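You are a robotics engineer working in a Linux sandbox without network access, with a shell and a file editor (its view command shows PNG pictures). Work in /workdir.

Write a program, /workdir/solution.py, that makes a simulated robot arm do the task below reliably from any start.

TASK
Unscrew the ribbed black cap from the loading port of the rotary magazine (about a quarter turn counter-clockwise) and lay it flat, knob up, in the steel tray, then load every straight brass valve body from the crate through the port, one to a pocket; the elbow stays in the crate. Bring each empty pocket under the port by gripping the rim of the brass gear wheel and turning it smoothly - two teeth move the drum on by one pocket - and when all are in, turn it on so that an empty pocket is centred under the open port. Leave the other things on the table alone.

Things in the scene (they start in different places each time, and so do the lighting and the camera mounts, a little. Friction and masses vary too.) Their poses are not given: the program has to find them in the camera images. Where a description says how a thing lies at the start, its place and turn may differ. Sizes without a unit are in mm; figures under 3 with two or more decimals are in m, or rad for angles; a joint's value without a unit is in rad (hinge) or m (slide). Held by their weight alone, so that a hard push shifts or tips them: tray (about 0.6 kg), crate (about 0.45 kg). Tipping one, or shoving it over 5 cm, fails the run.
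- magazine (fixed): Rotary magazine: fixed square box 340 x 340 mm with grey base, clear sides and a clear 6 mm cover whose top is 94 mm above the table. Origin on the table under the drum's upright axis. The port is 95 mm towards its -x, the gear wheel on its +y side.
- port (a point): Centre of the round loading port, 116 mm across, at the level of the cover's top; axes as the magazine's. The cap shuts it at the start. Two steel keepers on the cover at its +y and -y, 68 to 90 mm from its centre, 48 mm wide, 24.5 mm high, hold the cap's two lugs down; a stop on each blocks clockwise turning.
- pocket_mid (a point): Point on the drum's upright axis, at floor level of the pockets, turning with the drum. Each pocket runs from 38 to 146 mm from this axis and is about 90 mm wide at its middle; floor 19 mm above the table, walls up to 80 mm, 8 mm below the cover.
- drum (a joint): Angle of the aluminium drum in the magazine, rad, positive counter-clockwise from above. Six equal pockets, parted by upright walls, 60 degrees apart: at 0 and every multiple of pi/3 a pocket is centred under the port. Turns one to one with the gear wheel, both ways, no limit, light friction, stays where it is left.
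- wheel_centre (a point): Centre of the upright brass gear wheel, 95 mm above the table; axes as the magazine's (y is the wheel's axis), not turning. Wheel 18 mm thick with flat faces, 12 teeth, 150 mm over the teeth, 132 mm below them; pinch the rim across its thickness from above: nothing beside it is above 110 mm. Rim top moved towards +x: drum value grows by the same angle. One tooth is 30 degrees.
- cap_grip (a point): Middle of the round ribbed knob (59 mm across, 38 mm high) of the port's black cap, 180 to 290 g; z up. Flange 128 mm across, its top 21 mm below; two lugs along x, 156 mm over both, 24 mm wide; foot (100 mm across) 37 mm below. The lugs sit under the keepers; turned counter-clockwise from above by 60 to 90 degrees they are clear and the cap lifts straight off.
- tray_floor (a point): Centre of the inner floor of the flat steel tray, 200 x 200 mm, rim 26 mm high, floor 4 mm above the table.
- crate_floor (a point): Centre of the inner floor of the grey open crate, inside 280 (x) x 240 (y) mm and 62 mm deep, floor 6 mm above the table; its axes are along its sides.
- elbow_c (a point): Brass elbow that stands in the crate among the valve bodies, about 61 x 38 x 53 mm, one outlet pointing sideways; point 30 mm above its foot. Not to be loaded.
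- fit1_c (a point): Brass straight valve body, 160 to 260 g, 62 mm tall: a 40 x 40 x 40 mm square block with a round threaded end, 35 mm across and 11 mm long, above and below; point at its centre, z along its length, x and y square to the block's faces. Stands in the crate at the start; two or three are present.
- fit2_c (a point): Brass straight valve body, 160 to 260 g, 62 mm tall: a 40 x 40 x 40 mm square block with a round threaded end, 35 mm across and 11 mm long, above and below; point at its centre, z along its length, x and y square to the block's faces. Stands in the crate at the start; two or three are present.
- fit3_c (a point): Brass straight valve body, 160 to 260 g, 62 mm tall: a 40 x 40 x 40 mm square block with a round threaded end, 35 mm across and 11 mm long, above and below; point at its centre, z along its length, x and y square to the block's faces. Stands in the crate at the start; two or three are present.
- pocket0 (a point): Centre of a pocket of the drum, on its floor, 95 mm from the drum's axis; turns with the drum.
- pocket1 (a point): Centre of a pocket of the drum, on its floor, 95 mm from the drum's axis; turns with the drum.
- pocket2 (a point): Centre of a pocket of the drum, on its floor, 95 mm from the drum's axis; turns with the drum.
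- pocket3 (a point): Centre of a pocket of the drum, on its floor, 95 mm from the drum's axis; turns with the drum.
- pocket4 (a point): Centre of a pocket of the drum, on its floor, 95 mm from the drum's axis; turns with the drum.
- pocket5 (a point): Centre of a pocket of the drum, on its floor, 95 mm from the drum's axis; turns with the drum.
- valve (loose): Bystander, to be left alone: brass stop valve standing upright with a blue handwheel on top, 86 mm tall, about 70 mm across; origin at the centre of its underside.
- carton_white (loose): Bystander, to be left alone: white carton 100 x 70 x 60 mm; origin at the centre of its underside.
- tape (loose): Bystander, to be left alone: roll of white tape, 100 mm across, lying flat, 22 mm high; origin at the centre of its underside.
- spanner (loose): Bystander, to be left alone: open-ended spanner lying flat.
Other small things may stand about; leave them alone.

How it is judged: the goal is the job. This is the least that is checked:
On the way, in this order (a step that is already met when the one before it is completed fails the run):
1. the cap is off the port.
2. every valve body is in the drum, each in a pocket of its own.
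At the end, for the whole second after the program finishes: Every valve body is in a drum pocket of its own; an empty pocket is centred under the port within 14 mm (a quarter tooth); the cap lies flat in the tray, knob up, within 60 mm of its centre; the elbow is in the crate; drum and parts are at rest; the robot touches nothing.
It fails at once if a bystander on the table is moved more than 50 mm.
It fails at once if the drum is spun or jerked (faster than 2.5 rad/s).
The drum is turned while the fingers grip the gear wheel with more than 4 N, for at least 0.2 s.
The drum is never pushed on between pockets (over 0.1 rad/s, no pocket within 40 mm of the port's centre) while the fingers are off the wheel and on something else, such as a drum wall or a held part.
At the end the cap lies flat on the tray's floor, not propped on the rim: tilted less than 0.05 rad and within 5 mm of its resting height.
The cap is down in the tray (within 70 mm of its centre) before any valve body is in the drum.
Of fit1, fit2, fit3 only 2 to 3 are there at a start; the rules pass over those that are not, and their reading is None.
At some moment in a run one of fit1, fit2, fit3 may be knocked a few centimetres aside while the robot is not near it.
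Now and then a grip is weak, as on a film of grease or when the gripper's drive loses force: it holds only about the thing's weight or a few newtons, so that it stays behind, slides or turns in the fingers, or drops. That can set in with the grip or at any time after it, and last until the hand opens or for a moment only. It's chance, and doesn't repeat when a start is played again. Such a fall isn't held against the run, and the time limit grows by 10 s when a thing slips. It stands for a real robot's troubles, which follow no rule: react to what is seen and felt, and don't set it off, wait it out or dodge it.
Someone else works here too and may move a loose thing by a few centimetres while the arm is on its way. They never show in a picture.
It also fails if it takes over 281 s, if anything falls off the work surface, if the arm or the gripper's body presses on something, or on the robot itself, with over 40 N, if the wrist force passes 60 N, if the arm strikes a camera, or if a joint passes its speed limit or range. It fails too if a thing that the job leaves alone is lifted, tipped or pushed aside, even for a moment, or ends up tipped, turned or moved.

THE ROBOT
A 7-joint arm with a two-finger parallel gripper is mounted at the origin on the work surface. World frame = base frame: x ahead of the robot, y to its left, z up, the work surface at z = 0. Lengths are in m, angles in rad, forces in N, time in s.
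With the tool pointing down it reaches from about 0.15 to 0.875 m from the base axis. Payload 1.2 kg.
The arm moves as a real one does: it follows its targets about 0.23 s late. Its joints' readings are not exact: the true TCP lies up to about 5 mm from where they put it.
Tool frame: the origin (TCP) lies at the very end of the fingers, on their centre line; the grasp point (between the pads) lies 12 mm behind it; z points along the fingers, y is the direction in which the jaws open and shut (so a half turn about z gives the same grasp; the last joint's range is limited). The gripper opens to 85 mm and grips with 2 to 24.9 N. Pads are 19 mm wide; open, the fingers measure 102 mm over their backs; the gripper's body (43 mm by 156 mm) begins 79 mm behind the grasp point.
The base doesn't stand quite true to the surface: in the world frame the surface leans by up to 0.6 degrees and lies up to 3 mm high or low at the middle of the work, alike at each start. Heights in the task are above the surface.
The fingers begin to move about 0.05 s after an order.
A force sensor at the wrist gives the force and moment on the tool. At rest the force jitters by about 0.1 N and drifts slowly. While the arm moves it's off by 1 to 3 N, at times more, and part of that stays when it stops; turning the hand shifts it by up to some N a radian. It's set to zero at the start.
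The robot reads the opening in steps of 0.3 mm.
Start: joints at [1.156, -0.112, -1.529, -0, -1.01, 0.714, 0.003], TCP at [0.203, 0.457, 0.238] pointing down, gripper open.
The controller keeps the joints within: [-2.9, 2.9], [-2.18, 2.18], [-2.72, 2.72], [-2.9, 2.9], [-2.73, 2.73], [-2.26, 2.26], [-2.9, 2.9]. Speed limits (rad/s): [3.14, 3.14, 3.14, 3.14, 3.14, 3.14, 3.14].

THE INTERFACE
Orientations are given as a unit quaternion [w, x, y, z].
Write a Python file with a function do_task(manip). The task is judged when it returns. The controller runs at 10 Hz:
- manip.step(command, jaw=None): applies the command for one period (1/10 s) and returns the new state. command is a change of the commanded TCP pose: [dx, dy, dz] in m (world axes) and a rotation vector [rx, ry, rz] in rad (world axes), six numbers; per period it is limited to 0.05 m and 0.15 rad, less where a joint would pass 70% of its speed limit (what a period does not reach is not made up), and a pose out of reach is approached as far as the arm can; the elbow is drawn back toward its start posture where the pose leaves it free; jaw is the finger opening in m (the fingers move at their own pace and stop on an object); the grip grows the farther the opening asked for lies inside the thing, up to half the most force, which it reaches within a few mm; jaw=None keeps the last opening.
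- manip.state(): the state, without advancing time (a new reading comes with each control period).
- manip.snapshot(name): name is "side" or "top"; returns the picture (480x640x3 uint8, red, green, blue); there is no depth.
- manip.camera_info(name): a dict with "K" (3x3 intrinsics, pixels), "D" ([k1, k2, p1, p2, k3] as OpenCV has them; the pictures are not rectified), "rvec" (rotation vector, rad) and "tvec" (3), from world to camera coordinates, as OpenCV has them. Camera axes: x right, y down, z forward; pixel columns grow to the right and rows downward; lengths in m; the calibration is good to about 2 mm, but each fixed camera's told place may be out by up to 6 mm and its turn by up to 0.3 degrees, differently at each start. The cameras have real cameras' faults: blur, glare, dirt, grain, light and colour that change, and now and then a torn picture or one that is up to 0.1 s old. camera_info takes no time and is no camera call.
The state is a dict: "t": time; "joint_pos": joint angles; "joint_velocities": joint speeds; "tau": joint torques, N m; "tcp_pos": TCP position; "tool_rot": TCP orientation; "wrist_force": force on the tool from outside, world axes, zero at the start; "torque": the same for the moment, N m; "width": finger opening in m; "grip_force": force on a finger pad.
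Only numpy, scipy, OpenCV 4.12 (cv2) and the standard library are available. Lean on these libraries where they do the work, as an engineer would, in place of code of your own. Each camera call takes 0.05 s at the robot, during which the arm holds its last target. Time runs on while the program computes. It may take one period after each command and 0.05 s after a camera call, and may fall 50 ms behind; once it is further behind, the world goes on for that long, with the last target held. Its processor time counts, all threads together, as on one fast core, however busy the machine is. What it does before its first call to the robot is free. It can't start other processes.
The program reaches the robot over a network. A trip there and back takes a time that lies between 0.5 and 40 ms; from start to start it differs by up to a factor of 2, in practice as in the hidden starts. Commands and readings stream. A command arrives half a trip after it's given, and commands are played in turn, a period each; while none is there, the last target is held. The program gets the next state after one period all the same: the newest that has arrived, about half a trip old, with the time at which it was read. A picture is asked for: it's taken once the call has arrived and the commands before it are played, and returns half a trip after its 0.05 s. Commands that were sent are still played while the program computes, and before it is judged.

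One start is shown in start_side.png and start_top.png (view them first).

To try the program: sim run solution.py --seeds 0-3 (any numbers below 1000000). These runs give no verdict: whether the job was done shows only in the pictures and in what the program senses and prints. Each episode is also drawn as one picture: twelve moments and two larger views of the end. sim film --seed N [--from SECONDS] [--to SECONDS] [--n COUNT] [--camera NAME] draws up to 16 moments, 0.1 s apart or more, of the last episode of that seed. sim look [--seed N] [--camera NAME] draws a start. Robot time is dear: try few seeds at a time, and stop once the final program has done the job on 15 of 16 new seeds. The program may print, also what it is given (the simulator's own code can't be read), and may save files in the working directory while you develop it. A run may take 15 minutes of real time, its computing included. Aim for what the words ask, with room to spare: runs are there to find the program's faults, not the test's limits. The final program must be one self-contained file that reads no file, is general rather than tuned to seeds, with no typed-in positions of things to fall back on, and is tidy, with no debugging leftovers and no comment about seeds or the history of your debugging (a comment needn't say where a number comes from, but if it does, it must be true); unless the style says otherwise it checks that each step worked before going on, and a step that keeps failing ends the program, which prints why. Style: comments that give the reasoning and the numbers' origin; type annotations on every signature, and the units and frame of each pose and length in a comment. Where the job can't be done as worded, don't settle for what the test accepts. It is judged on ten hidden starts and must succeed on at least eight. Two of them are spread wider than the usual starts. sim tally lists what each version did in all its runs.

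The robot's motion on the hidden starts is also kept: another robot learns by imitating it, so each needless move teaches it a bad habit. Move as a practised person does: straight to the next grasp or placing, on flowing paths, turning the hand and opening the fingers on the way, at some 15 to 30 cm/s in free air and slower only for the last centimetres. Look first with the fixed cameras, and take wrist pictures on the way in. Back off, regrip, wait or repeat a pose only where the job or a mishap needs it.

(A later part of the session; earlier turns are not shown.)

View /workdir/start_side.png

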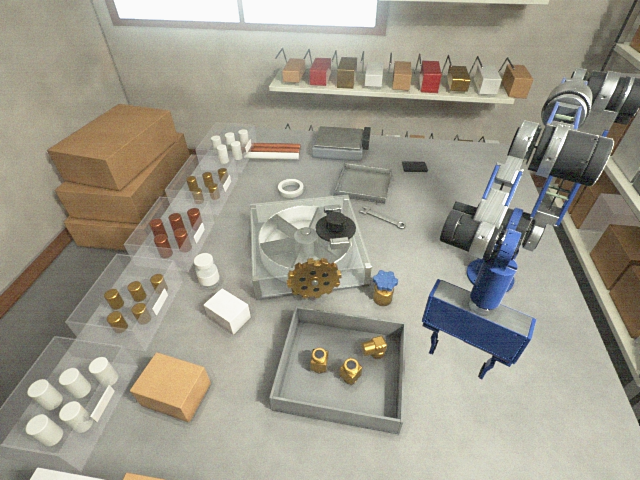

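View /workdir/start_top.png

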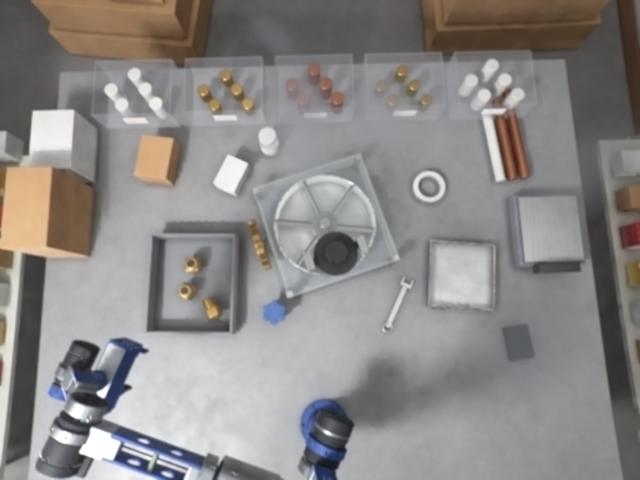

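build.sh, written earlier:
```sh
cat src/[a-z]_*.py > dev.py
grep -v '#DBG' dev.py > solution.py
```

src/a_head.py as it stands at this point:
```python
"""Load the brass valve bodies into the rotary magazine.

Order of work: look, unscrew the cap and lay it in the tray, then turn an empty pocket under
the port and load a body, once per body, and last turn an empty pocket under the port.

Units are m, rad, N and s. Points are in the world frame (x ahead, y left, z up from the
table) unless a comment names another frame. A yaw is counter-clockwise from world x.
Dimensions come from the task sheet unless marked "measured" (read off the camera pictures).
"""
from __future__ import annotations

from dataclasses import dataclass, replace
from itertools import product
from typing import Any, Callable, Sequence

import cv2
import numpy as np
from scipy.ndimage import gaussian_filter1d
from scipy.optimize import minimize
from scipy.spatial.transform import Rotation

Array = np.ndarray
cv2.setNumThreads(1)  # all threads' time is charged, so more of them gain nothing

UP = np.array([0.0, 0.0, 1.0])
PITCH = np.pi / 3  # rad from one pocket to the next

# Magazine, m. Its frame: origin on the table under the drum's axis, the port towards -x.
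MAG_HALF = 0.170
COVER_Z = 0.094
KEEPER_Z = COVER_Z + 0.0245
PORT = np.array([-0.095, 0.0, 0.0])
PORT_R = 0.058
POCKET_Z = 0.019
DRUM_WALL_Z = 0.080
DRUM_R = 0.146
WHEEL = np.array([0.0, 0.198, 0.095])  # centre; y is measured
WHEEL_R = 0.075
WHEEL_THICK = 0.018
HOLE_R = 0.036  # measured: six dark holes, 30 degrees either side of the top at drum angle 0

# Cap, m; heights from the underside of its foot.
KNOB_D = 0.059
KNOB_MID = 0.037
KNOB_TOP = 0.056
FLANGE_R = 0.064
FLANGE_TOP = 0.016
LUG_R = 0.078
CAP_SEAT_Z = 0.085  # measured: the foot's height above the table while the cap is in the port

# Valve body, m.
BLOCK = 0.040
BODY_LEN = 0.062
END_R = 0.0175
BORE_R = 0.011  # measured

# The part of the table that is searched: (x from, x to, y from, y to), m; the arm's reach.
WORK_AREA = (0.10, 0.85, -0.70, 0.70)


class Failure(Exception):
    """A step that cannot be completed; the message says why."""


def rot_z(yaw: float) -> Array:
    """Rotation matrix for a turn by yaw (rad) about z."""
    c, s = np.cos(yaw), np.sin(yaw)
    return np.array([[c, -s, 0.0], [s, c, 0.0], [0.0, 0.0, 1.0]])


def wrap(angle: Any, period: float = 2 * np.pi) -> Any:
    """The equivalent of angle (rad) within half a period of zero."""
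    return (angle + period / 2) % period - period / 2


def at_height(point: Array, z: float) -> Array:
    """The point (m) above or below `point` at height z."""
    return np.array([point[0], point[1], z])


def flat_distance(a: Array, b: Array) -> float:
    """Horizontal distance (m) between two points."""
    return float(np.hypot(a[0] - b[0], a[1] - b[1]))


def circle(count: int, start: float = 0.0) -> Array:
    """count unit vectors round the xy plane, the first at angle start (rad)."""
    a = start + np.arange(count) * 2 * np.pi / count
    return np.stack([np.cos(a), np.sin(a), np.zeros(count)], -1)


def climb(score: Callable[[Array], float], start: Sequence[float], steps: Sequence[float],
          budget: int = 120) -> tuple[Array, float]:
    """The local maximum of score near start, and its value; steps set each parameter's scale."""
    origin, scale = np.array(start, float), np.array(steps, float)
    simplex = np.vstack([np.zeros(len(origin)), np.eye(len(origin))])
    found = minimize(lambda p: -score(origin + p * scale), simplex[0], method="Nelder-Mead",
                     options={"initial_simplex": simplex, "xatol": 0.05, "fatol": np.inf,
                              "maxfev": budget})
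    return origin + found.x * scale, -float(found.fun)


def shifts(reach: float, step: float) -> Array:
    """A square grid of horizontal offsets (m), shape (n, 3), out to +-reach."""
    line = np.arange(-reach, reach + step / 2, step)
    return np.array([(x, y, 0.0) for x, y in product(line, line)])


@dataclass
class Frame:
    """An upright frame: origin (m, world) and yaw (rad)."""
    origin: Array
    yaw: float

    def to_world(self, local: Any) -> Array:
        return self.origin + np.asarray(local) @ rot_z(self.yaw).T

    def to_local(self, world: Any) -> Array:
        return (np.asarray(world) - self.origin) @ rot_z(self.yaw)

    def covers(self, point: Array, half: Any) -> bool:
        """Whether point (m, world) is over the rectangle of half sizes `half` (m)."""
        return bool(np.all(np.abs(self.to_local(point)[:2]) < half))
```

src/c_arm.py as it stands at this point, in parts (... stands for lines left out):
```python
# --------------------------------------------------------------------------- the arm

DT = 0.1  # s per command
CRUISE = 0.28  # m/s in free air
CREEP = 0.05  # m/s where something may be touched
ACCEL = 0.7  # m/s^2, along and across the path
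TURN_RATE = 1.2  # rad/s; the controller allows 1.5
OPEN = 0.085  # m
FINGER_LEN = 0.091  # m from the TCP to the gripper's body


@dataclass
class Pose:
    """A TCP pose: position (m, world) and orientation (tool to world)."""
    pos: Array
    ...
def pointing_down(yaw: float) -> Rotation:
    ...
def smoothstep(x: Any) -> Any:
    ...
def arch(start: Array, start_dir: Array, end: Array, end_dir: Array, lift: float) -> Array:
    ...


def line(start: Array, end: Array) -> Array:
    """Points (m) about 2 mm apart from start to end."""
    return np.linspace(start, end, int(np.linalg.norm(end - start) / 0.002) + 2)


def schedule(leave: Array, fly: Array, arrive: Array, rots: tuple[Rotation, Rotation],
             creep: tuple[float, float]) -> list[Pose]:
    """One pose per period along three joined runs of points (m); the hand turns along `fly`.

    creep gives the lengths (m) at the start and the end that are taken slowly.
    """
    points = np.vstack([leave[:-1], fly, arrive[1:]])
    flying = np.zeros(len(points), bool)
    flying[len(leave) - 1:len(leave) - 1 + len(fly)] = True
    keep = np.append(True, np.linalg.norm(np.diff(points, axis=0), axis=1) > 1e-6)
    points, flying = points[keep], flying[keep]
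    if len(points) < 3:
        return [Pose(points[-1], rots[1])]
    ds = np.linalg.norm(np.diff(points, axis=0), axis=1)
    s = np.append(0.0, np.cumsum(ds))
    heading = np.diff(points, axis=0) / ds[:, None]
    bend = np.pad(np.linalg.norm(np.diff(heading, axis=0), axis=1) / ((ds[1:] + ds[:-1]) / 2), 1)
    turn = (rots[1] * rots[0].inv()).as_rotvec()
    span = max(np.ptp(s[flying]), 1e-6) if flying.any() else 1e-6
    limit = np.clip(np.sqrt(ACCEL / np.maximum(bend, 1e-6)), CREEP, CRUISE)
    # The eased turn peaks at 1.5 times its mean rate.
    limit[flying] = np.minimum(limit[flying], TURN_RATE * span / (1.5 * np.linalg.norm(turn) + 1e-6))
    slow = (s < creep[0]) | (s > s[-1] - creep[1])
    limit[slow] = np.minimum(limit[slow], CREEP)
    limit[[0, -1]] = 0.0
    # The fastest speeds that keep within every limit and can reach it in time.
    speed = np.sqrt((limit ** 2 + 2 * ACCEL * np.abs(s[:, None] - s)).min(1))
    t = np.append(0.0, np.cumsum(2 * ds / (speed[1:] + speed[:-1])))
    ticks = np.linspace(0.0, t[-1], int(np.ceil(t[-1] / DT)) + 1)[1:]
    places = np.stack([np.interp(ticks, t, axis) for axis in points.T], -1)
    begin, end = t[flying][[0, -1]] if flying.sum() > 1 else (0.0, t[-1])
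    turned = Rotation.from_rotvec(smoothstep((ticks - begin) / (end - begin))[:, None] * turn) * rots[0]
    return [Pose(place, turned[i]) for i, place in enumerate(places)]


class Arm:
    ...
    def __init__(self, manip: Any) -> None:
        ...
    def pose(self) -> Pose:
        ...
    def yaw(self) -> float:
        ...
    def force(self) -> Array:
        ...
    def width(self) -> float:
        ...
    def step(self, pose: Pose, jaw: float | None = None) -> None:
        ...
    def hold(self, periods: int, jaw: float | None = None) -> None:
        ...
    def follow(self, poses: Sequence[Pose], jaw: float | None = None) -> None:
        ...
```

```bash
cd /workdir; python3 - <<'E'
p='src/a_head.py';s=open(p).read()
s=s.replace("from dataclasses import dataclass, replace\n","from collections import deque\nfrom dataclasses import dataclass\nfrom enum import Enum, auto\n").replace("from scipy.spatial.transform","from scipy.spatial import ConvexHull\nfrom scipy.spatial.transform")
open(p,'w').write(s)
p='src/b_vision.py';s=open(p).read()
s+='''# --------------------------------------------------------------------------- the cap, off its seat

@dataclass
class Cap:
    """The cap: the middle of its foot's underside (m, world) and its axis (unit, knob end)."""
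    foot: Array
    axis: Array

    @property
    def tilt(self) -> Rotation:
        """The shortest turn from upright to this cap's axis."""
        return Rotation.align_vectors(self.axis, UP)[0]

    def to_world(self, local: Array) -> Array:
        x = np.cross([0.0, 1.0, 0.0], self.axis)
        x /= np.linalg.norm(x)
        return self.foot + local @ np.array([x, np.cross(self.axis, x), self.axis])


def cap_darkness(view: View, cap: Cap) -> float:
    """How much darker (log brightness) the flange is than what lies round it."""
    inner, outer = (view.light(cap.to_world(ARCS * radius + FLANGE_TOP * UP))
                    for radius in (FLANGE_R - 0.008, FLANGE_R + 0.012))
    return float(np.median(outer - inner))


def cap_score(view: View, cap: Cap) -> float:
    """Fit (0 to 1) of the outlines of the flange and, less sure, of the knob's top."""
    rings = cap.to_world(np.array([ARCS * FLANGE_R + FLANGE_TOP * UP, ARCS * KNOB_D / 2 + KNOB_TOP * UP]))
    flange, knob = view.edge(rings, (cap.to_world(ARCS) - cap.foot) * 0.003).mean(-1)
    inside, outside = view.light(cap.to_world(np.array([ARCS * (FLANGE_R + d) for d in (-0.005, 0.005)])
                                              + FLANGE_TOP * UP))
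    return float(0.35 * flange + 0.2 * knob + 0.45 * np.clip((outside - inside) / 0.4, 0.0, 1.0).mean())


def find_level_cap(view: View, near: Array, reach: float) -> tuple[Cap, float]:
    """The cap, taken to lie level at the height of `near` and within reach (m) of it; its fit."""
    feet = near + shifts(reach, 0.004)
    cap = Cap(feet[flange_score(view, feet + FLANGE_TOP * UP).argmax()], UP)
    return cap, float(flange_score(view, cap.foot + FLANGE_TOP * UP))


def find_cap(views: Sequence[View], area: Sequence[float]) -> tuple[Cap, float]:
    """The cap, knob up but perhaps aslant, on the table or the magazine within area; its fit."""
    step = 0.004
    radius = np.hypot(*np.mgrid[-20:21, -20:21]) * step
    outer, inner = abs(radius - FLANGE_R - 0.008) < 0.006, abs(radius - FLANGE_R + 0.012) < 0.010
    kernel = (outer / outer.sum() - inner / inner.sum()).astype(np.float32)

    def posed(p: Array) -> Cap:
        """p: the flange's centre (m), which stays put as the tilt changes, and two slopes."""
        axis = np.array([p[3], p[4], 1.0]) / np.sqrt(1 + p[3] ** 2 + p[4] ** 2)
        return Cap(p[:3] - axis * FLANGE_TOP, axis)

    def score(p: Array) -> float:
        return float(np.mean([cap_score(view, posed(p)) for view in views]))

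    guesses = []
    for z in np.arange(FLANGE_TOP, KEEPER_Z + FLANGE_TOP, 0.012):
        grid = plan_grid(area, z, step)
        dark = sum(np.minimum(cv2.filter2D(view.light(grid), -1, kernel), 0.8) for view in views)
        guesses += [np.append(grid[tuple(peak)], [0.0, 0.0]) for peak in peaks(dark, 15, 3)]
    slopes = [np.zeros(3), *(circle(6) * 0.25)]
    starts = [guess + np.append(np.zeros(3), slope[:2])
              for guess in sorted(guesses, key=score)[-2:] for slope in slopes]
    fits = [climb(score, start, [0.003] * 3 + [0.08] * 2, 70) for start in starts]
    if not fits:
        return Cap(np.zeros(3), UP), 0.0
    best, fit = climb(score, max(fits, key=lambda f: f[1])[0], [0.002] * 3 + [0.05] * 2, 120)
    return posed(best), fit


def find_lugs(view: View, cap: Cap) -> float | None:
    """The yaw (rad, modulo pi) of the cap's lugs if both stand out as dark tabs, else None."""
    turns = circle(72)
    light = view.light(cap.to_world(np.array([turns * r for r in (LUG_R - 0.008, LUG_R - 0.004)])
                                    + (FLANGE_TOP - 0.002) * UP)).mean(0)
    light = gaussian_filter1d(light, 1.0, mode="wrap")
    tab = (np.roll(light, 4) + np.roll(light, -4)) / 2 - light  # a lug is 20 degrees wide
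    both = np.minimum(tab[:36], tab[36:])
    find_lugs.fit = (both.max(), cap_darkness(view, cap))  #DBG
    return float(both.argmax() * np.pi / 36) if both.max() > 0.3 * max(cap_darkness(view, cap), 0.3) else None


'''
open(p,'w').write(s)

p='src/c_arm.py';s=open(p).read()
s=s.replace("CREEP = 0.05  # m/s where something may be touched","CREEP = 0.06  # m/s where something may be met: the lag then builds up some 35 N at most\nFEEL = 0.015  # m/s for setting a thing down")
a=s.index("def schedule")
s=s[:a]+'''@dataclass
class Route:
    """One flowing move, a pose per period: straight out, through the air, straight in."""
    leave: list[Pose]
    fly: list[Pose]
    arrive: list[Pose]


def schedule(leave: Array, fly: Array, arrive: Array, rots: tuple[Rotation, Rotation],
             creep: float, end_speed: float) -> Route:
    """Time three joined runs of points (m). The hand turns along `fly`.

    The last `creep` metres are taken slowly, and the move ends at end_speed (m/s).
    """
    points = np.vstack([leave, fly, arrive])
    stage = np.repeat([0, 1, 2], [len(leave), len(fly), len(arrive)])
    keep = np.append(True, np.linalg.norm(np.diff(points, axis=0), axis=1) > 1e-6)
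    points, stage = points[keep], stage[keep]
    ds = np.linalg.norm(np.diff(points, axis=0), axis=1)
    s = np.append(0.0, np.cumsum(ds))
    heading = np.diff(points, axis=0) / ds[:, None]
    bend = np.pad(np.linalg.norm(np.diff(heading, axis=0), axis=1) / ((ds[1:] + ds[:-1]) / 2), 1)
    limit = np.clip(np.sqrt(ACCEL / np.maximum(bend, 1e-6)), CREEP, CRUISE)
    turn = (rots[1] * rots[0].inv()).as_rotvec()
    turn_time = 1.5 * np.linalg.norm(turn) / TURN_RATE  # an eased turn peaks at 1.5 times its mean
    flying = stage == 1
    limit[flying] = np.minimum(limit[flying], np.ptp(s[flying]) / max(turn_time, DT))
    limit[s > s[-1] - creep] = np.minimum(limit[s > s[-1] - creep], CREEP)
    limit[[0, -1]] = 0.0, end_speed
    # The fastest speeds that keep within every limit and can reach it in time.
    speed = np.sqrt((limit ** 2 + 2 * ACCEL * np.abs(s[:, None] - s)).min(1))
    t = np.append(0.0, np.cumsum(2 * ds / (speed[1:] + speed[:-1])))
    ticks = np.linspace(0.0, t[-1], int(np.ceil(t[-1] / DT)) + 1)[1:]
    places = np.stack([np.interp(ticks, t, axis) for axis in points.T], -1)
    begin, end = t[flying][[0, -1]]
    turned = Rotation.from_rotvec(smoothstep((ticks - begin) / (end - begin))[:, None] * turn) * rots[0]
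    poses = [Pose(place, turned[i]) for i, place in enumerate(places)]
    first, last = np.searchsorted(ticks, [begin, end])
    return Route(poses[:first], poses[first:last], poses[last:])


def eased(angle: float, rate: float) -> Array:
    """Angles (rad), one per period, easing from 0 to `angle` with a peak of `rate` (rad/s)."""
    periods = max(int(np.ceil(1.5 * abs(angle) / rate / DT)), 4)
    return angle * smoothstep(np.arange(1, periods + 1) / periods)


class Outcome(Enum):
    DONE = auto()
    CONTACT = auto()  # stopped by a force
    LOST = auto()  # the fingers closed in: what they held has gone or shifted


class Arm:
    """Keeps the commanded pose, which the controller only takes as changes, and the last state."""

    def __init__(self, manip: Any) -> None:
        self.manip = manip
        self.state = manip.state()
        self.target = self.pose
        self.forces: deque[Array] = deque([self.force], maxlen=7)
        self.log = []  #DBG
        self.tag = ""  #DBG

    @property
    def pose(self) -> Pose:
        """The TCP's pose as the joints read it."""
        return Pose(np.array(self.state["tcp_pos"]),
                    Rotation.from_quat(self.state["tool_rot"], scalar_first=True))

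    @property
    def yaw(self) -> float:
        """The commanded yaw (rad), as pointing_down takes it; a tilt about the jaws' axis keeps it."""
        x, y, _ = self.target.rot.apply([0.0, 1.0, 0.0])
        return float(np.arctan2(x, -y))

    @property
    def force(self) -> Array:
        """The force on the tool (N, world), with the sensor's offset still in it."""
        return np.array(self.state["wrist_force"])

    @property
    def width(self) -> float:
        """The finger opening (m)."""
        return float(self.state["width"])

    def solids(self) -> list[Array]:
        """Convex solids (m, world) a little larger than the hand and wrist, for masking pictures."""
        self.state = self.manip.state()
        pose, inner = self.pose, self.width / 2
        finger = cuboid([-0.013, inner - 0.002, -FINGER_LEN], [0.013, inner + 0.018, 0.003])
        local = [finger, finger * [1, -1, 1], cuboid([-0.028, -0.085, -0.170], [0.028, 0.085, -0.085]),
                 cylinder(0.04, -0.30, -0.17), cylinder(0.10, -0.50, -0.28)]  # tool frame, measured
        return [pose.pos + pose.rot.apply(solid) for solid in local]

    def step(self, pose: Pose, jaw: float | None = None) -> None:
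        """Command pose, as far as one period allows, and an opening (m) if given."""
        move, turn = pose.pos - self.target.pos, (pose.rot * self.target.rot.inv()).as_rotvec()
        move = move * min(1.0, 0.045 / max(np.linalg.norm(move), 1e-9))
        turn = turn * min(1.0, 0.14 / max(np.linalg.norm(turn), 1e-9))
        self.state = self.manip.step(np.concatenate([move, turn]), jaw)
        self.target = Pose(self.target.pos + move, Rotation.from_rotvec(turn) * self.target.rot)
        self.forces.append(self.force)
        self.log.append((self.tag, self.target.pos.copy(), self.target.rot.as_quat(), jaw, self.state))  #DBG

    def hold(self, periods: int, jaw: float | None = None) -> None:
        for _ in range(periods):
            self.step(self.target, jaw)

    def adopt_pose(self) -> None:
        """With the arm at rest and free, take the pose it reads as the one commanded."""
        self.state = self.manip.state()
        self.target = self.pose

    def follow(self, poses: Sequence[Pose], jaw: float | None = None, limit: float = 15.0,
               least_width: float = 0.0) -> Outcome:
        """Run through poses until the force changes by limit (N) or the jaws pass least_width (m)."""
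        zero = np.median(self.forces, 0)  # the sensor's offset wanders, so only changes count
        for pose in poses:
            self.step(pose, jaw)
            if self.width < least_width:
                return Outcome.LOST
            push = self.force - zero
            if np.linalg.norm(push) > limit:
                # The target has run ahead of the arm: fetch it back, and give way a little.
                back = Pose(self.pose.pos + 0.003 * push / np.linalg.norm(push), self.target.rot)
                self.step(back)
                self.step(back)
                return Outcome.CONTACT
        return Outcome.DONE

    def settle(self) -> None:
        """Let the lagging arm come within 4 mm of its target; the rest goes while the jaws close."""
        goal = self.target
        for _ in range(8):
            if np.linalg.norm(self.pose.pos - goal.pos) < 0.004:
                return
            self.hold(1)
        if np.linalg.norm(self.force) < 5.0:  # not held up, so the controller has dropped some motion
            self.adopt_pose()
            self.follow([Pose(p, goal.rot) for p in line(self.target.pos, goal.pos)[::2]] + [goal] * 4)

    def grip(self, size: float) -> float:
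        """Close on a thing `size` (m) wide; the opening (m) at which the fingers come to rest."""
        for _ in range(12):
            before = self.width
            self.hold(1, max(size - 0.015, 0.0))  # full force comes within a few mm
            pressing = self.state["grip_force"] > 1.0
            if abs(self.width - before) < 0.001 and (pressing or self.width < size - 0.01):
                break
            if self.state["grip_force"] > FIRM and abs(self.width - size) < 0.001:
                break
        return self.width

    def release(self, opening: float) -> None:
        """Open to `opening` (m), waiting only until the fingers are clear of what they held."""
        clear = min(opening - 0.001, self.width + 0.008)
        for _ in range(6):
            self.hold(1, opening)
            if self.width > clear:
                break

    def press_down(self, depth: float, least_width: float) -> Outcome:
        """Lower what is held by up to depth (m), until its support pushes back."""
        zero, start = np.median(self.forces, 0)[2], self.target
        for drop in np.arange(FEEL * DT, depth, FEEL * DT):
            self.step(Pose(start.pos - drop * UP, start.rot))
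            if self.width < least_width:
                return Outcome.LOST
            if self.force[2] - zero > 4.5:  # above the heaviest load's 2.9 N and the sensor's error
                self.step(Pose(at_height(start.pos, self.pose.pos[2]), start.rot))
                return Outcome.CONTACT
        return Outcome.DONE


'''
s=s.replace("FINGER_LEN = 0.091","FIRM = 8.0  # N on a pad; a sound grip reads 12.4\nFINGER_LEN = 0.091")
open(p,'w').write(s)
E
cat > src/d_job.py <<'E'
# --------------------------------------------------------------------------- choosing a grasp

@dataclass
class Grasp:
    """A grasp from above: the hand's yaw (rad); lengths in m."""
    part: Part
    yaw: float
    height: float  # of the TCP above what the part rests on
    size: float  # of the part between the pads
    room: float  # free beside the fingers when they touch the part
    merit: float

    @property
    def opening(self) -> float:
        """Shares the room evenly between the fingers' inner and outer sides."""
        return min(self.size + float(np.clip(self.room, 0.012, 0.030)), OPEN)


def clearance(points: Array, obstacles: Sequence[Array]) -> Array:
    """Least horizontal gap (m) from points (..., n, 3) to the convex solids that reach up to them."""
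    gap = np.full(points.shape[:-2], np.inf)
    for solid in obstacles:
        if solid[:, 2].max() > points[..., 2].min() - 0.006:  # less the arm's error in height
            sides = ConvexHull(solid[:, :2]).equations
            gap = np.minimum(gap, (points[..., :2] @ sides[:, :2].T + sides[:, 2]).max(-1).min(-1))
    return gap


def best_grasp(part: Part, obstacles: Sequence[Array], easy_yaw: float) -> Grasp:
    """The grasp with room for fingers and hand, square to the block and near easy_yaw (rad)."""
    standing = part.shape is STANDING
    # Standing, the pads take the block just above the centre of mass, so that it hangs straight.
    height = 0.022 if standing else 0.010
    turns = np.arange(0.0, np.pi, np.pi / 12 if standing else np.pi / 2)
    sizes = [float(np.ptp((np.vstack(part.shape.solids) @ rot_z(turn))[:, 1])) for turn in turns]
    frames = [Frame(part.frame.origin + height * UP, part.frame.yaw + turn) for turn in turns]
    fingers = np.array([frame.to_world([[x, side * (size / 2 + y), 0.0] for x, y, side
                                        in product((-0.0095, 0.0, 0.0095), (0.004, 0.011), (-1, 1))])
                        for frame, size in zip(frames, sizes)])
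    body = rectangle((0.024, 0.085), FINGER_LEN)[0].reshape(-1, 3)
    rooms = np.minimum(clearance(fingers, obstacles),
                       2 * clearance(np.array([frame.to_world(body) for frame in frames]), obstacles))
    grasps = []
    for frame, size, room in zip(frames, sizes, rooms):
        turn = wrap(frame.yaw - easy_yaw, np.pi)
        askew = 0.012 + (size - BLOCK) / 5 if size > BLOCK + 0.001 else 0.0
        merit = min(room, 0.028) - askew - 0.003 * abs(turn)
        grasps.append(Grasp(part, easy_yaw + turn, height, size, float(room), float(merit)))
    return max(grasps, key=lambda grasp: grasp.merit)


# --------------------------------------------------------------------------- the job

CLUTTER_Z = 0.100  # m: above the crate, the cover and every bystander (86 mm at most)
HEADROOM = 0.015  # m kept over obstacles: the arm's 5 mm, the table's 3 mm and the lag's corner cutting
CAP_GRIP = 0.026  # m from the cap's foot to the TCP: pads on the knob's middle, tips 10 mm off the flange
UNSCREW = np.radians(80.0)  # within the 60 to 90 degrees that free the lugs, with some to spare for slip
WHEEL_GRIP = 0.046  # m from the wheel's axis to the TCP: the pads cover the rim, below the teeth
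DRUM_TOLERANCE = np.radians(3.0)  # 5 mm at the pocket, of the 14 mm allowed
ATTEMPTS = 5  # per step


class Job:
    """What is known of the scene, and the steps that change it."""

    def __init__(self, manip: Any) -> None:
        self.manip = manip
        self.arm = Arm(manip)
        self.pics = []  #DBG
        manip._job = self  #DBG
        self.top, self.side = (Camera(name, manip.camera_info(name)) for name in ("top", "side"))
        self.arm.hold(1)  # the first command takes up some 2 mm of slack; it settles during the look
        views = self.steady_look()
        self.magazine, self.drum = find_magazine(*views)  # the drum angle (rad) is kept unwrapped
        self.pocket = 0  # the drum angle wanted, in pitches
        self.loaded: list[int] = []  # the value of `pocket` for each loaded body
        self.offset = np.zeros(3)  # m, world: where the arm finds things, less where they are seen
        self.crate = self.locate_crate(views)
        self.tray = self.locate_tray(views)
        self.tray_from_top = refine_box(views[:1], self.tray, TRAY)[0]
        parts = self.parts_in_crate(views)
        others = [part for part in parts if part.shape is not STANDING]
        self.bodies = [part for part in parts if part.shape is STANDING]
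        if len(others) != 1 or not self.bodies:
            raise Failure(f"the crate shows {len(self.bodies)} valve bodies and {len(others)} other "
                          "parts, not the bodies and one elbow")
        self.elbow = others[0]
        self.total = len(self.bodies)
        self.arm.adopt_pose()
        self.say("mag", self.magazine.origin, self.magazine.yaw, self.drum, find_magazine.fit, "shift", self.top.shift, "crate", self.crate.origin, "tray", self.tray.origin, self.total)  #DBG

    def say(self, *a):  #DBG
        np.set_printoptions(precision=4, suppress=True)  #DBG
        print("%.1f" % self.manip.state()["t"], *["%.3f" % x if isinstance(x, float) else x for x in a])  #DBG
    # ---- looking

    def snapshot(self, camera: Camera) -> Array:
        picture = self.manip.snapshot(camera.name)
        self.pics.append((self.arm.tag, camera.name, self.manip.state(), picture))  #DBG
        return picture

    def look(self, camera: Camera) -> View:
        return View(camera, self.snapshot(camera))

    def steady_look(self) -> list[View]:
        """The top and side views, each the median of three pictures, which mends a torn one."""
        views = []
        for camera in (self.top, self.side):
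            a, b, c = (self.snapshot(camera) for _ in range(3))
            views.append(View(camera, np.maximum(np.minimum(a, b), np.minimum(np.maximum(a, b), c))))
        return views

    def look_from_aside(self) -> list[View]:
        """After a mishap: draw the hand back towards the base, out of both views, and look."""
        self.arm.tag = "aside"  #DBG
        pos = self.arm.target.pos
        bearing = float(np.clip(np.arctan2(pos[1], pos[0]), -0.7, 0.7))
        lookout = rot_z(bearing) @ [0.24, 0.0, 0.22]
        route = self.route(Pose(lookout, pointing_down(self.arm.yaw)))
        self.fly(route, OPEN)
        self.arm.follow(route.arrive)
        return self.steady_look()

    def wheel_solid(self) -> Array:
        """The wheel with its hub, as a convex solid (m, world)."""
        return self.magazine.to_world(WHEEL + cylinder(WHEEL_R + 0.004, -0.014, 0.014)[:, [0, 2, 1]])

    def locate_crate(self, views: Sequence[View]) -> Frame:
        """The crate is the box round the brass parts."""
        evidence = [Evidence(view, [self.wheel_solid()]) for view in views]
        for spot in brass_spots(evidence, WORK_AREA, CRATE.floor_z):
            if identify(evidence, spot) is not None:
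                crate, fit = find_box(views, CRATE, around(spot, 0.13),
                                      np.arange(-np.pi / 2, np.pi / 2, 0.09), lambda _: True)
                self.say("cratefit", fit)  #DBG
                if fit > 0.55 and crate.covers(spot, CRATE.half):
                    return crate
        raise Failure("no crate with brass parts is to be seen")

    def locate_tray(self, views: Sequence[View]) -> Frame:
        def free(place: Array) -> bool:
            return (np.hypot(*place[:2]) < 0.8 and not self.crate.covers(place, CRATE.half + 0.08)
                    and not self.magazine.covers(place, MAG_HALF + 0.08))

        tray, fit = find_box(views, TRAY, WORK_AREA, np.arange(-np.pi / 4, np.pi / 4, 0.09), free)
        self.say("trayfit", fit)  #DBG
        if fit < 0.5:
            raise Failure("the tray is not to be seen")
        return tray

    def parts_in_crate(self, views: Sequence[View]) -> list[Part]:
        hiding = [self.wheel_solid(), *self.arm.solids()]
        mouth = self.crate.to_world(cuboid([*-CRATE.half, CRATE.rim_z], [*CRATE.half, CRATE.rim_z]))
        return find_parts([Evidence(view, hiding, mouth) for view in views], around(self.crate.origin, 0.18),
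                          CRATE.floor_z, lambda spot: self.crate.covers(spot, CRATE.half))

    def take_stock(self, parts: Sequence[Part]) -> list[Part]:
        """Note which of the parts seen is the elbow, and return the rest."""
        odd = [p for p in parts if p.shape is not STANDING and self.crate.covers(p.frame.origin, CRATE.half)]
        if odd:  # a fallen body may be among them, but the elbow is never moved far
            nearest = min(odd, key=lambda p: flat_distance(p.frame.origin, self.elbow.frame.origin)
                          + (0.0 if p.shape is ELBOW else 0.02))
            if flat_distance(nearest.frame.origin, self.elbow.frame.origin) < 0.09:
                self.elbow = nearest
        return [part for part in parts if part is not self.elbow]

    def glance_at_crate(self) -> list[Part]:
        """The bodies that one side picture shows for sure in the crate."""
        found = []
        for part in self.take_stock(self.parts_in_crate([self.look(self.side)])):
            # Glare can hide a bore, and one view alone misjudges other poses: go by the last look.
            known = [b for b in self.bodies if flat_distance(b.frame.origin, part.frame.origin) < 0.02]
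            found += [part] if part.shape is STANDING else known[:1]
        return found

    def search_table(self) -> None:
        """After a mishap: find the bodies wherever they lie, be it in the pocket under the port."""
        views = self.look_from_aside()
        self.crate = refine_box(views, self.crate, CRATE)[0]
        self.drum = read_drum(views[1], self.magazine, self.drum) or self.drum
        self.bodies = self.take_stock(self.parts_in_crate(views))
        if len(self.bodies) + len(self.loaded) >= self.total:
            return
        port = self.magazine.to_world(PORT)
        hiding = [self.wheel_solid(), *self.arm.solids()]
        hiding += [solid for part in (*self.bodies, self.elbow) for solid in part.solids()]
        hiding += [self.pocket_centre(k) + cylinder(0.035, 0.0, BODY_LEN) for k in self.loaded]
        supports: list[tuple[float, Callable[[Array], bool]]] = [
            (POCKET_Z, lambda spot: flat_distance(spot, port) < PORT_R),
            (COVER_Z, lambda spot: self.magazine.covers(spot, MAG_HALF + 0.01)),
            (0.0, lambda spot: not (self.magazine.covers(spot, MAG_HALF) or self.crate.covers(spot, CRATE.half)))]
        strays = [part for z, allowed in supports
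                  for part in find_parts([Evidence(view, hiding) for view in views], WORK_AREA, z, allowed)]
        self.say("strays", [(p.frame.origin, round(p.votes), p.shape is STANDING) for p in strays])  #DBG
        if strays:
            stray = max(strays, key=lambda part: part.votes)
            if stray.frame.origin[2] == POCKET_Z:
                self.loaded.append(self.pocket)
            else:
                self.bodies.append(stray)

    def pocket_centre(self, pocket: int) -> Array:
        """Where a body is set down (m, world) in a pocket: 4 mm outside its middle, where it is wider."""
        radial = rot_z(self.drum - pocket * PITCH) @ (PORT - [0.004, 0.0, 0.0])
        return self.magazine.to_world(radial + POCKET_Z * UP)

    # ---- moving

    def skyline(self, points: Array, radius: float) -> Array:
        """The height (m) to be cleared by a thing of that radius (m) at each of points (..., 3)."""
        local = self.magazine.to_local(points)
        by_port = np.linalg.norm((local - PORT)[..., :2], axis=-1) < 0.095 + radius
        by_wheel = np.all(np.abs(local - WHEEL)[..., :2] < [WHEEL_R + radius, 0.02 + radius], axis=-1)
        return HEADROOM + np.where(by_wheel, WHEEL[2] + WHEEL_R, np.where(by_port, KEEPER_Z, CLUTTER_Z))

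    def route(self, goal: Pose, hang: float = 0.0, radius: float = 0.05, creep: float = 0.0,
              end_speed: float = 0.0, over: float = 0.0) -> Route:
        """Out along the tool's axis, over everything in the lowest arch that clears, and in again.

        hang is how far a load reaches below the TCP, and radius how far the fingers or the load
        reach sideways; `over` is a least height for the TCP at the start of the way in (all m).
        """
        start = self.arm.target
        ends = []
        for pose, least in ((start, 0.0), (goal, over)):
            back = -pose.rot.apply(UP)
            rise = max(self.skyline(pose.pos, radius) + hang, least) - pose.pos[2]
            ends += [pose.pos + back * max(rise, 0.0) / back[2], back]
        span = flat_distance(ends[0], ends[2])
        for lift in np.arange(min(0.04, span / 4) + 0.001, 0.2, 0.01):
            fly = arch(*ends, lift)
            if np.all(fly[:, 2] - hang > self.skyline(fly, radius) - 0.003):
                break
        return schedule(line(start.pos, ends[0]), fly, line(ends[2], goal.pos), (start.rot, goal.rot),
                        creep, end_speed)

    def fly(self, route: Route, opening: float) -> None:
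        """Take the empty hand along route up to the way in, setting its opening (m) once it is clear."""
        if self.arm.follow(route.leave) is not Outcome.DONE or self.arm.follow(route.fly, opening) is not Outcome.DONE:
            raise Failure("the empty hand ran into something on its way")

    def close_in(self, route: Route, size: float, opening: float) -> bool:
        """Go in and grip a thing `size` (m) wide; False, with the hand at `opening` (m), if that fails."""
        if self.arm.follow(route.arrive, opening, limit=8.0) is Outcome.DONE:
            self.arm.settle()
            for _ in range(2):
                width = self.arm.grip(size)
                self.say("grip", width, self.arm.state["grip_force"])  #DBG
                # A block gripped askew may turn square in the closing jaws, or stay as it is.
                if not min(size, BLOCK) - 0.004 < width < size + 0.016:
                    break
                if self.arm.state["grip_force"] > FIRM:
                    return True
                self.arm.release(width + 0.006)  # it feels weak: take hold afresh before lifting
        self.arm.release(opening)
        return False

    # ---- the cap

    def grip_cap(self, cap: Cap, yaw: float) -> bool:
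        """Grip the knob along its axis with the hand at yaw (rad)."""
        self.arm.tag = "tocap"  #DBG
        goal = Pose(cap.foot + self.offset + cap.axis * CAP_GRIP, cap.tilt * pointing_down(yaw))
        route = self.route(goal, creep=0.03, over=goal.pos[2] + KNOB_TOP - CAP_GRIP + HEADROOM)
        self.fly(route, OPEN)
        return self.close_in(route, KNOB_D, OPEN)

    def twist(self, angle: float, least_width: float) -> None:
        """Turn the hand about the vertical by angle (rad)."""
        start = self.arm.target
        self.arm.follow([Pose(start.pos, Rotation.from_rotvec(a * UP) * start.rot)
                         for a in eased(angle, TURN_RATE)], limit=25.0, least_width=least_width)

    def lugs_turned(self, side: View, cap: Cap) -> float | None:
        """How far (rad) the seated cap is seen to be unscrewed; None where glare hides its lugs."""
        lugs = find_lugs(side, cap)
        self.say("lugs", lugs and np.degrees((lugs - self.magazine.yaw - np.pi / 2) % np.pi), *find_lugs.fit)  #DBG
        if lugs is None:  # on a plainly dark cap they would show, unless the keepers are over them
            return 0.0 if cap_darkness(side, cap) > 0.6 else None
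        return float(wrap(lugs - self.magazine.yaw - np.pi / 2 - 1.3, np.pi) + 1.3)

    def carry_cap(self, lugs: float) -> Outcome:
        """Lay the held cap in the tray and let go; lugs is their yaw (rad) at the start.

        DONE if it came down at the floor's height, CONTACT if it was stopped, else LOST.
        """
        self.arm.tag = "totray"  #DBG
        least, hang, radius = KNOB_D - 0.008, CAP_GRIP, LUG_R
        # With the lugs on a diagonal the cap has 33 mm to spare all round instead of 19.
        easy = self.magazine.yaw + np.pi
        yaw = easy + wrap(self.arm.yaw + self.tray.yaw + np.pi / 4 - lugs - easy, np.pi / 2)
        floor = TRAY.floor_z + CAP_GRIP

        def plan() -> Route:
            return self.route(Pose(at_height(self.tray.origin + self.offset, floor + 0.005), pointing_down(yaw)),
                              hang, radius, 0.02, FEEL)

        route = plan()
        # Look once more at the tray, as late as the arm leaves it in view.
        cut = sum(flat_distance(pose.pos, self.tray.origin) > 0.2 for pose in route.fly)
        outcome = self.arm.follow(route.leave + route.fly[:cut], limit=14.0, least_width=least)
        rest = route.fly[cut:] + route.arrive
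        if outcome is Outcome.DONE and cut:
            seen = refine_box([self.look(self.top)], self.tray_from_top, TRAY)[0]
            self.say("tray", seen.origin - self.tray_from_top.origin)  #DBG
            if flat_distance(seen.origin, self.tray_from_top.origin) > 0.015:
                self.tray = Frame(self.tray.origin + seen.origin - self.tray_from_top.origin, seen.yaw)
                self.tray_from_top = seen
                route = plan()
                rest = route.leave + route.fly + route.arrive
        if outcome is Outcome.DONE:
            outcome = self.arm.follow(rest, limit=10.0, least_width=least)
        if outcome is Outcome.DONE and self.arm.press_down(0.022, least) is Outcome.LOST:
            outcome = Outcome.LOST
        self.say("cap down", outcome, self.arm.pose.pos[2] - floor)  #DBG
        if outcome is Outcome.DONE and self.arm.pose.pos[2] > floor + 0.009:  # on the rim it is 13 mm up
            outcome = Outcome.CONTACT
        self.arm.release(OPEN)
        return outcome

    def cap_is_home(self, cap: Cap) -> bool:
        """Whether a cap found in both views lies flat in the tray."""
        return (self.tray.covers(cap.foot, TRAY.half - FLANGE_R - 0.005) and cap.axis[2] > np.cos(0.12)
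                and cap.foot[2] < TRAY.floor_z + 0.007)

    def remove_cap(self) -> None:
        """Unscrew the cap and lay it in the tray."""
        seat = self.magazine.to_world(PORT + CAP_SEAT_Z * UP)
        cap, turned = Cap(seat, UP), 0.0  # turned (rad) is only of use while the cap is on its seat
        lugs = self.magazine.yaw + np.pi / 2
        for _ in range(ATTEMPTS + 2):
            seated = np.linalg.norm(cap.foot - seat) < 0.014
            twist = UNSCREW - turned if seated and turned < np.radians(55.0) else 0.0
            # Start half the twist short of the wrist's mid position.
            yaw = np.arctan2(cap.foot[1], cap.foot[0]) + np.pi - twist / 2
            if self.grip_cap(cap, yaw if twist or not seated else self.arm.yaw):
                if twist:
                    self.arm.tag = "twist"  #DBG
                    self.twist(twist, KNOB_D - 0.008)
                    self.arm.hold(1)
                    seen = self.lugs_turned(self.look(self.side), cap)
                    turned = UNSCREW if seen is None or seen > np.radians(55.0) else seen
                    if turned < UNSCREW:  # the knob has turned in the fingers
                        self.arm.release(OPEN)
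                        self.twist(turned - UNSCREW, 0.0)
                        continue
                    lugs = self.magazine.yaw + np.pi / 2 + turned
                outcome = self.carry_cap(lugs)
                if outcome is Outcome.DONE:
                    return
                if seated and flat_distance(self.arm.pose.pos, seat) < 0.03:
                    if outcome is Outcome.CONTACT:  # the keepers held it back, so it is a third undone at most
                        turned = np.radians(15.0)
                    still, fit = find_level_cap(self.look(self.side), seat, 0.008)
                    self.say("still", still.foot - seat, fit)  #DBG
                    if fit > 0.75:
                        cap = still
                        continue
            views = self.look_from_aside()
            self.tray = refine_box(views, self.tray, TRAY)[0]
            self.tray_from_top = refine_box(views[:1], self.tray, TRAY)[0]
            cap, fit = find_cap(views, WORK_AREA)
            self.say("cap found", cap.foot, cap.axis, fit)  #DBG
            if fit < 0.5:
                raise Failure("the cap was dropped and is not to be seen knob up")
            if self.cap_is_home(cap):
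                return
            seen = find_lugs(views[0], cap)
            lugs = lugs if seen is None else seen
        raise Failure("the cap could not be brought into the tray")

    def check_cap(self) -> None:
        """With the arm at the wheel, make sure that the cap is where it was laid."""
        for _ in range(3):
            cap, fit = find_level_cap(self.look(self.top), at_height(self.tray.origin, TRAY.floor_z), 0.048)
            self.say("cap check", cap.foot - self.tray.origin, fit)  #DBG
            if fit > 0.7:
                return
        raise Failure("the cap is not to be seen in the tray")

    # ---- the drum

    def wheel_pose(self, angle: float) -> Pose:
        """The hand on the rim, pointing at the wheel's axis from `angle` (rad) past the top."""
        roll = Rotation.from_rotvec(rot_z(self.magazine.yaw)[:, 1] * angle)
        return Pose(self.magazine.to_world(WHEEL) + self.offset + roll.apply(WHEEL_GRIP * UP),
                    roll * pointing_down(self.magazine.yaw + np.pi))

    def roll_wheel(self, start: float, angle: float) -> None:
        """Take the gripped rim from start on by angle (both rad), and read where the drum has got to."""
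        poses = [self.wheel_pose(start + a) for a in eased(angle, 0.9)]
        # The holes repeat with the pockets, so a whole pitch of slip would not show at the end.
        # A picture on the way splits the turn into two parts that cannot be mistaken.
        pictures = []
        cut = len(poses) * 3 // 5 if abs(angle) > 0.7 else 0
        outcome = self.arm.follow(poses[:cut], limit=25.0)
        if cut:
            pictures.append(self.snapshot(self.side))
        if outcome is not Outcome.DONE or self.arm.follow(poses[cut:], limit=25.0) is not Outcome.DONE:
            raise Failure("the wheel will not turn")
        self.arm.hold(2)
        for picture in pictures:
            angle /= 2
            self.drum = read_drum(View(self.side, picture), self.magazine, self.drum + angle / 2) or self.drum + angle
            self.say("mid", np.degrees(self.drum), read_drum.fit)  #DBG
        # It has gone between none and all of the way. A reading off the mark needs a second one.
        readings = []
        for _ in range(4):
            reading = read_drum(self.look(self.side), self.magazine, self.drum + angle / 2)
            self.say("drum", np.degrees(reading or np.nan), read_drum.fit)  #DBG
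            if reading is not None:
                if any(abs(reading - other) < DRUM_TOLERANCE for other in [self.pocket * PITCH, *readings]):
                    self.drum = reading
                    return
                readings.append(reading)
        raise Failure("the wheel's holes cannot be read")

    def turn_drum(self) -> None:
        """Centre an empty pocket under the port: the nearest at first, then always the next."""
        self.pocket += self.pocket in self.loaded
        # Leaning the hand's sweep towards the base keeps a distant wheel within reach.
        middle = -0.17 - float(np.clip(1.5 * (np.hypot(*self.magazine.to_world(WHEEL)[:2]) - 0.68), 0.0, 0.13))
        for _ in range(ATTEMPTS):
            error = self.pocket * PITCH - self.drum
            if abs(error) < DRUM_TOLERANCE:
                return
            self.arm.tag = "towheel"  #DBG
            angle, opening = middle - error / 2, 0.055
            route = self.route(self.wheel_pose(angle), creep=0.025)
            self.fly(route, opening)
            if not self.close_in(route, WHEEL_THICK, opening):
                continue
            # The pinch pulls the soft arm onto the wheel's true plane, which shows how far
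            # cameras and arm disagree there. Following it takes the side load off the wheel.
            axis = rot_z(self.magazine.yaw)[:, 1]
            self.offset = self.offset + axis * ((self.arm.pose.pos - self.arm.target.pos) @ axis)
            self.say("offset", self.offset @ axis)  #DBG
            self.arm.tag = "roll"  #DBG
            for _ in range(2):
                self.roll_wheel(angle, error)
                angle, error = angle + error, self.pocket * PITCH - self.drum
                if not DRUM_TOLERANCE < abs(error) < 0.2:  # more than a touch-up means it has slipped
                    break
            self.arm.release(opening)
        if abs(self.pocket * PITCH - self.drum) > DRUM_TOLERANCE:
            raise Failure("the pocket could not be centred under the port")

    # ---- the bodies

    def obstacles(self, part: Part) -> list[Array]:
        """Convex solids (m, world) that the hand must miss in taking part."""
        (x, y), wall = CRATE.half, CRATE.wall
        walls = [cuboid([x, -y, 0], [x + wall, y, CRATE.rim_z]), cuboid([-x, y, 0], [x, y + wall, CRATE.rim_z])]
        keeper = cuboid([-0.024, 0.068, COVER_Z], [0.024, 0.090, KEEPER_Z])
        housing = cuboid([-MAG_HALF, -MAG_HALF, 0], [MAG_HALF, MAG_HALF, COVER_Z])
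        half_turn = np.array([-1, -1, 1])
        return [self.wheel_solid(),
                *(self.crate.to_world(w * flip) for w in walls for flip in (1, half_turn)),
                *(self.magazine.to_world(s) for s in (housing, PORT + keeper, PORT + keeper * half_turn)),
                *(s for other in (*self.bodies, self.elbow) if other is not part for s in other.solids())]

    def choose_grasp(self) -> Grasp:
        """The roomiest grasp; among good ones, the nearest."""
        grasps = []
        for part in self.bodies:
            # Halfway between the yaw needed at the port and the wrist's mid position here.
            bearing = np.arctan2(part.frame.origin[1], part.frame.origin[0])
            grasps.append(best_grasp(part, self.obstacles(part), np.pi + (self.magazine.yaw + bearing) / 2))
        return max(grasps, key=lambda g: g.merit - 0.03 * flat_distance(g.part.frame.origin, self.arm.target.pos))

    def pick_body(self) -> Grasp | None:
        """Grip one of the bodies, following it if it is moved meanwhile; None if that fails."""
        for _ in range(3):
            grasp = self.choose_grasp()
            self.arm.tag = "tobody"  #DBG
            part, rest = grasp.part, grasp.part.frame.origin
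            self.say("grasp", rest, np.degrees(grasp.yaw), grasp.size, grasp.room, part.shape is STANDING)  #DBG
            goal = Pose(rest + self.offset + grasp.height * UP, pointing_down(grasp.yaw))
            route = self.route(goal, creep=0.035, over=rest[2] + BODY_LEN + 0.06)
            self.fly(route, grasp.opening)
            if self.crate.covers(rest, CRATE.half):
                # A last look, while the fingers are still above the side camera's line of sight.
                seen = self.glance_at_crate()
                self.say("last", [(p.frame.origin - rest, round(np.degrees(wrap(p.frame.yaw - part.frame.yaw, np.pi / 2)))) for p in seen if flat_distance(p.frame.origin, rest) < .06], len(seen), len(self.bodies))  #DBG
                if not any(flat_distance(p.frame.origin, rest) < 0.007 for p in seen):
                    self.bodies = self.glance_at_crate()  # a second picture, in case that one was torn
                    if not self.bodies:
                        return None
                    continue
            return grasp if self.close_in(route, grasp.size, grasp.opening) else None
        return None

    def place_body(self, grasp: Grasp) -> bool:
        """Set the held body down in the pocket under the port; False if it is lost on the way."""
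        self.arm.tag = "toport"  #DBG
        floor = POCKET_Z + grasp.height
        slide = 0.0  # m that the body may have sunk in the fingers
        for _ in range(3):
            width = self.arm.width
            # The jaws go across the pocket, as at the wheel, unless a wide grip needs its length.
            yaw = self.magazine.yaw + np.pi + (np.pi / 2 if width > BLOCK + 0.006 else 0.0)
            goal = Pose(at_height(self.pocket_centre(self.pocket) + self.offset, floor + slide + 0.005),
                        pointing_down(self.arm.yaw + wrap(yaw - self.arm.yaw, np.pi) if width > BLOCK + 0.006 else yaw))
            route = self.route(goal, grasp.height + slide, 0.045, 0.015, FEEL)
            outcome = self.arm.follow(route.leave + route.fly, least_width=width - 0.003)
            if outcome is Outcome.DONE:
                outcome = self.arm.follow(route.arrive, limit=10.0, least_width=width - 0.003)
            if outcome is Outcome.DONE:
                outcome = self.arm.press_down(slide + 0.018, width - 0.003)
            self.say("body down", outcome, self.arm.pose.pos[2] - floor, self.arm.width)  #DBG
            over_pocket = flat_distance(self.arm.pose.pos, goal.pos) < 0.015
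            if over_pocket and self.arm.pose.pos[2] < floor + 0.045:  # its foot is well below the walls' tops
                self.arm.release(width + 0.009)
                return True
            if outcome is Outcome.LOST:
                self.arm.hold(2)
                if self.arm.width < 2 * END_R - 0.003:
                    return False
                slide = 0.03  # the pads have come down to its round end, or it has turned square
        raise Failure("the valve body will not go through the port")

    def load_body(self) -> None:
        """Get one more body into the pocket under the port."""
        count, sure = len(self.loaded), True
        for _ in range(ATTEMPTS + 1):
            self.arm.tag = "glance"  #DBG
            seen = self.glance_at_crate() if sure else []
            self.say("seen", len(seen))  #DBG
            if len(seen) + count >= self.total:
                self.bodies = seen
            else:
                self.search_table()
                if len(self.loaded) > count:
                    return
                if not self.bodies:
                    continue
            grasp = self.pick_body()
            sure = grasp is not None
            if grasp is not None and self.place_body(grasp):
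                self.bodies.remove(grasp.part)
                self.loaded.append(self.pocket)
                return
        raise Failure("a valve body could not be found or brought into the drum")

    # ---- the whole

    def run(self) -> None:
        self.remove_cap()
        self.turn_drum()
        self.check_cap()
        while len(self.loaded) < self.total:
            self.load_body()
            self.turn_drum()
        self.arm.tag = "end"  #DBG
        above = self.arm.target.pos - 0.08 * self.arm.target.rot.apply(UP)
        route = self.route(Pose(above, self.arm.target.rot))
        self.arm.follow(route.leave + route.fly + route.arrive)
        self.say("left", len(self.glance_at_crate()), np.degrees(read_drum(self.look(self.side), self.magazine, self.drum) or np.nan))  #DBG
        self.steady_look()  #DBG


def do_task(manip: Any) -> None:
    """Do the job, or print why it had to be given up."""
    try:
        job = Job(manip)
        job.run()
        print(f"done: {len(job.loaded)} valve bodies loaded, an empty pocket under the port")
    except Failure as failure:
        print(f"stopped: {failure}")
    finally:  #DBG
        import pickle, uuid; j = manip._job; name = uuid.uuid4().hex[:5]; print("log", name)  #DBG
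        pickle.dump((j.arm.log, j.pics, {c: manip.camera_info(c) for c in ("top", "side")}), open(f"logs/{name}.pkl", "wb"))  #DBG
E
sed -i 's/        manip._job = self  #DBG/        JOBS.append(self)  #DBG/; s/j = manip._job;/j = JOBS[-1];/; s/^ATTEMPTS = 5  # per step/&\nJOBS = []  #DBG/' src/d_job.py
sh build.sh; python3 -c "import dev"; time sim run dev.py --seeds 1-2
```

```text
seed 1: ran (71.99 s, 1.29 s of it while the program computed)
  peaks (forces smoothed over 0.04 s; joint_speed as a share of its limit): {'wrist_N': 20.42, 'joint_speed': 0.5}; upsets: ['fit2 knocked at 41.4 s']
  printed:
    0.8 cratefit 0.866
    0.9 trayfit 0.693
    0.9 mag [ 0.5546 -0.1069  0.    ] 0.111 0.265 7.498 shift [-0.0023  0.0063  0.    ] crate [0.4812 0.364  0.    ] tray [ 0.4687 -0.4324  0.    ] 3
    5.2 grip 0.059 12.482
    7.1 lugs 73.614 0.2324287 0.215
    7.8 cap down Outcome.CONTACT 0.120
    8.1 still [0.    0.008 0.   ] 0.775
    13.3 cap found [ 0.4551 -0.1272  0.08  ] [-0.0098  0.0889  0.996 ] 0.787
    16.0 grip 0.059 12.254
    17.7 lugs 138.614 0.18616796 0.576
    18.7 tray [-0.0032  0.0027  0.    ]
    21.5 cap down Outcome.DONE -0.002
    25.9 grip 0.018 12.408
    25.9 offset -0.008
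    26.7 drum 4.319 0.755
    26.7 drum 3.511 0.754
    27.4 drum -0.703 0.758
    27.6 cap check [0.008 0.008 0.004] 0.927
    27.7 seen 3
    27.7 grasp [0.548  0.2966 0.006 ] 111.585 0.040 0.033 True
    29.9 last [(array([-0.0001,  0.0001,  0.    ]), 0)] 3 3
    31.6 grip 0.042 11.628
    35.6 body down Outcome.CONTACT 0.002 0.040
    39.0 grip 0.018 12.471
    39.0 offset -0.008
    41.0 mid 22.059 0.711
    41.0 drum 57.623 0.760
    41.3 seen 2
    41.3 grasp [0.5338 0.4156 0.006 ] 222.473 0.040 0.039 True
    43.3 last [(array([0., 0., 0.]), 0)] 2 2
    45.2 grip 0.042 11.875
    49.6 body down Outcome.CONTACT 0.004 0.042
    52.9 grip 0.018 12.475
    52.9 offset -0.008
    55.0 mid 85.271 0.717
    55.1 drum 119.137 0.759
    55.3 seen 1
    55.3 grasp [0.3958 0.4672 0.006 ] 268.700 0.040 0.008 True
    57.9 last [(array([-0.0001,  0.0001,  0.    ]), 0)] 1 1
    59.5 grip 0.040 12.354
    64.0 body down Outcome.CONTACT 0.005 0.040
    67.3 grip 0.018 12.478
    67.3 offset -0.008
    69.3 mid 143.133 0.706
    69.4 drum 178.923 0.756
    70.4 left 0 179.177
    done: 3 valve bodies loaded, an empty pocket under the port
    log 1757d
seed 2: ran (68.44 s, 0.44 s of it while the program computed)
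  peaks (forces smoothed over 0.04 s; joint_speed as a share of its limit): {'wrist_N': 13.23, 'joint_speed': 0.43}; upsets: ['tray was moved 19 mm at 18.1 s', 'fit3 knocked at 55.0 s']
  printed:
    0.7 cratefit 1.032
    0.9 trayfit 0.803
    0.9 mag [ 0.6022 -0.0467  0.    ] -0.072 0.477 7.025 shift [ 0.0003 -0.0028  0.    ] crate [0.5313 0.3411 0.    ] tray [ 0.4226 -0.3564  0.    ] 3
    5.0 grip 0.059 12.487
    6.9 lugs 24.151 0.29245192 0.357
    10.3 grip 0.059 12.488
    11.8 lugs 29.151 0.2475532 0.522
    15.0 grip 0.059 12.479
    16.3 lugs None 0.101656824 0.505
    17.4 tray [ 0.003  -0.0001  0.    ]
    19.9 cap down Outcome.DONE 0.003
    24.4 grip 0.018 12.370
    24.4 offset -0.008
    25.4 drum 7.181 0.735
    25.5 drum 6.323 0.743
    26.1 drum -0.047 0.735
    26.4 cap check [0.012 0.008 0.004] 0.898
    26.4 seen 3
    26.4 grasp [0.613  0.2813 0.006 ] 232.344 0.040 0.029 True
    28.3 last [(array([-0.0003,  0.0003,  0.    ]), 1)] 3 3
    30.2 grip 0.040 12.389
    33.9 body down Outcome.CONTACT 0.003 0.040
    37.1 grip 0.018 12.438
    37.1 offset -0.008
    39.1 mid 23.723 0.650
    39.2 drum 59.017 0.738
    39.5 seen 2
    39.5 grasp [0.5083 0.3701 0.006 ] 157.412 0.040 0.052 True
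    41.3 last [(array([ 0.0002, -0.0001,  0.    ]), 0)] 2 2
    43.0 grip 0.040 12.380
    47.0 body down Outcome.CONTACT 0.004 0.040
    50.2 grip 0.018 12.476
    50.2 offset -0.008
    52.2 mid 83.901 0.656
    52.3 drum 119.362 0.729
    52.6 seen 1
    52.6 grasp [0.6037 0.4061 0.006 ] 113.594 0.040 0.034 True
    54.6 last [(array([-0.0003,  0.0005,  0.    ]), 0)] 1 1
    56.4 grip 0.040 12.405
    60.5 body down Outcome.CONTACT 0.003 0.040
    63.7 grip 0.018 12.471
    63.7 offset -0.008
    65.8 mid 143.988 0.655
    65.8 drum 179.273 0.731
    66.8 left 0 179.808
    done: 3 valve bodies loaded, an empty pocket under the port
    log 33ff7
seed 1 drawn, picture: /workdir/pics/film_19_1.png
seed 2 drawn, picture: /workdir/pics/film_19_2.png
2 run

real	4m42.505s
user	0m0.056s
sys	0m0.013s
```

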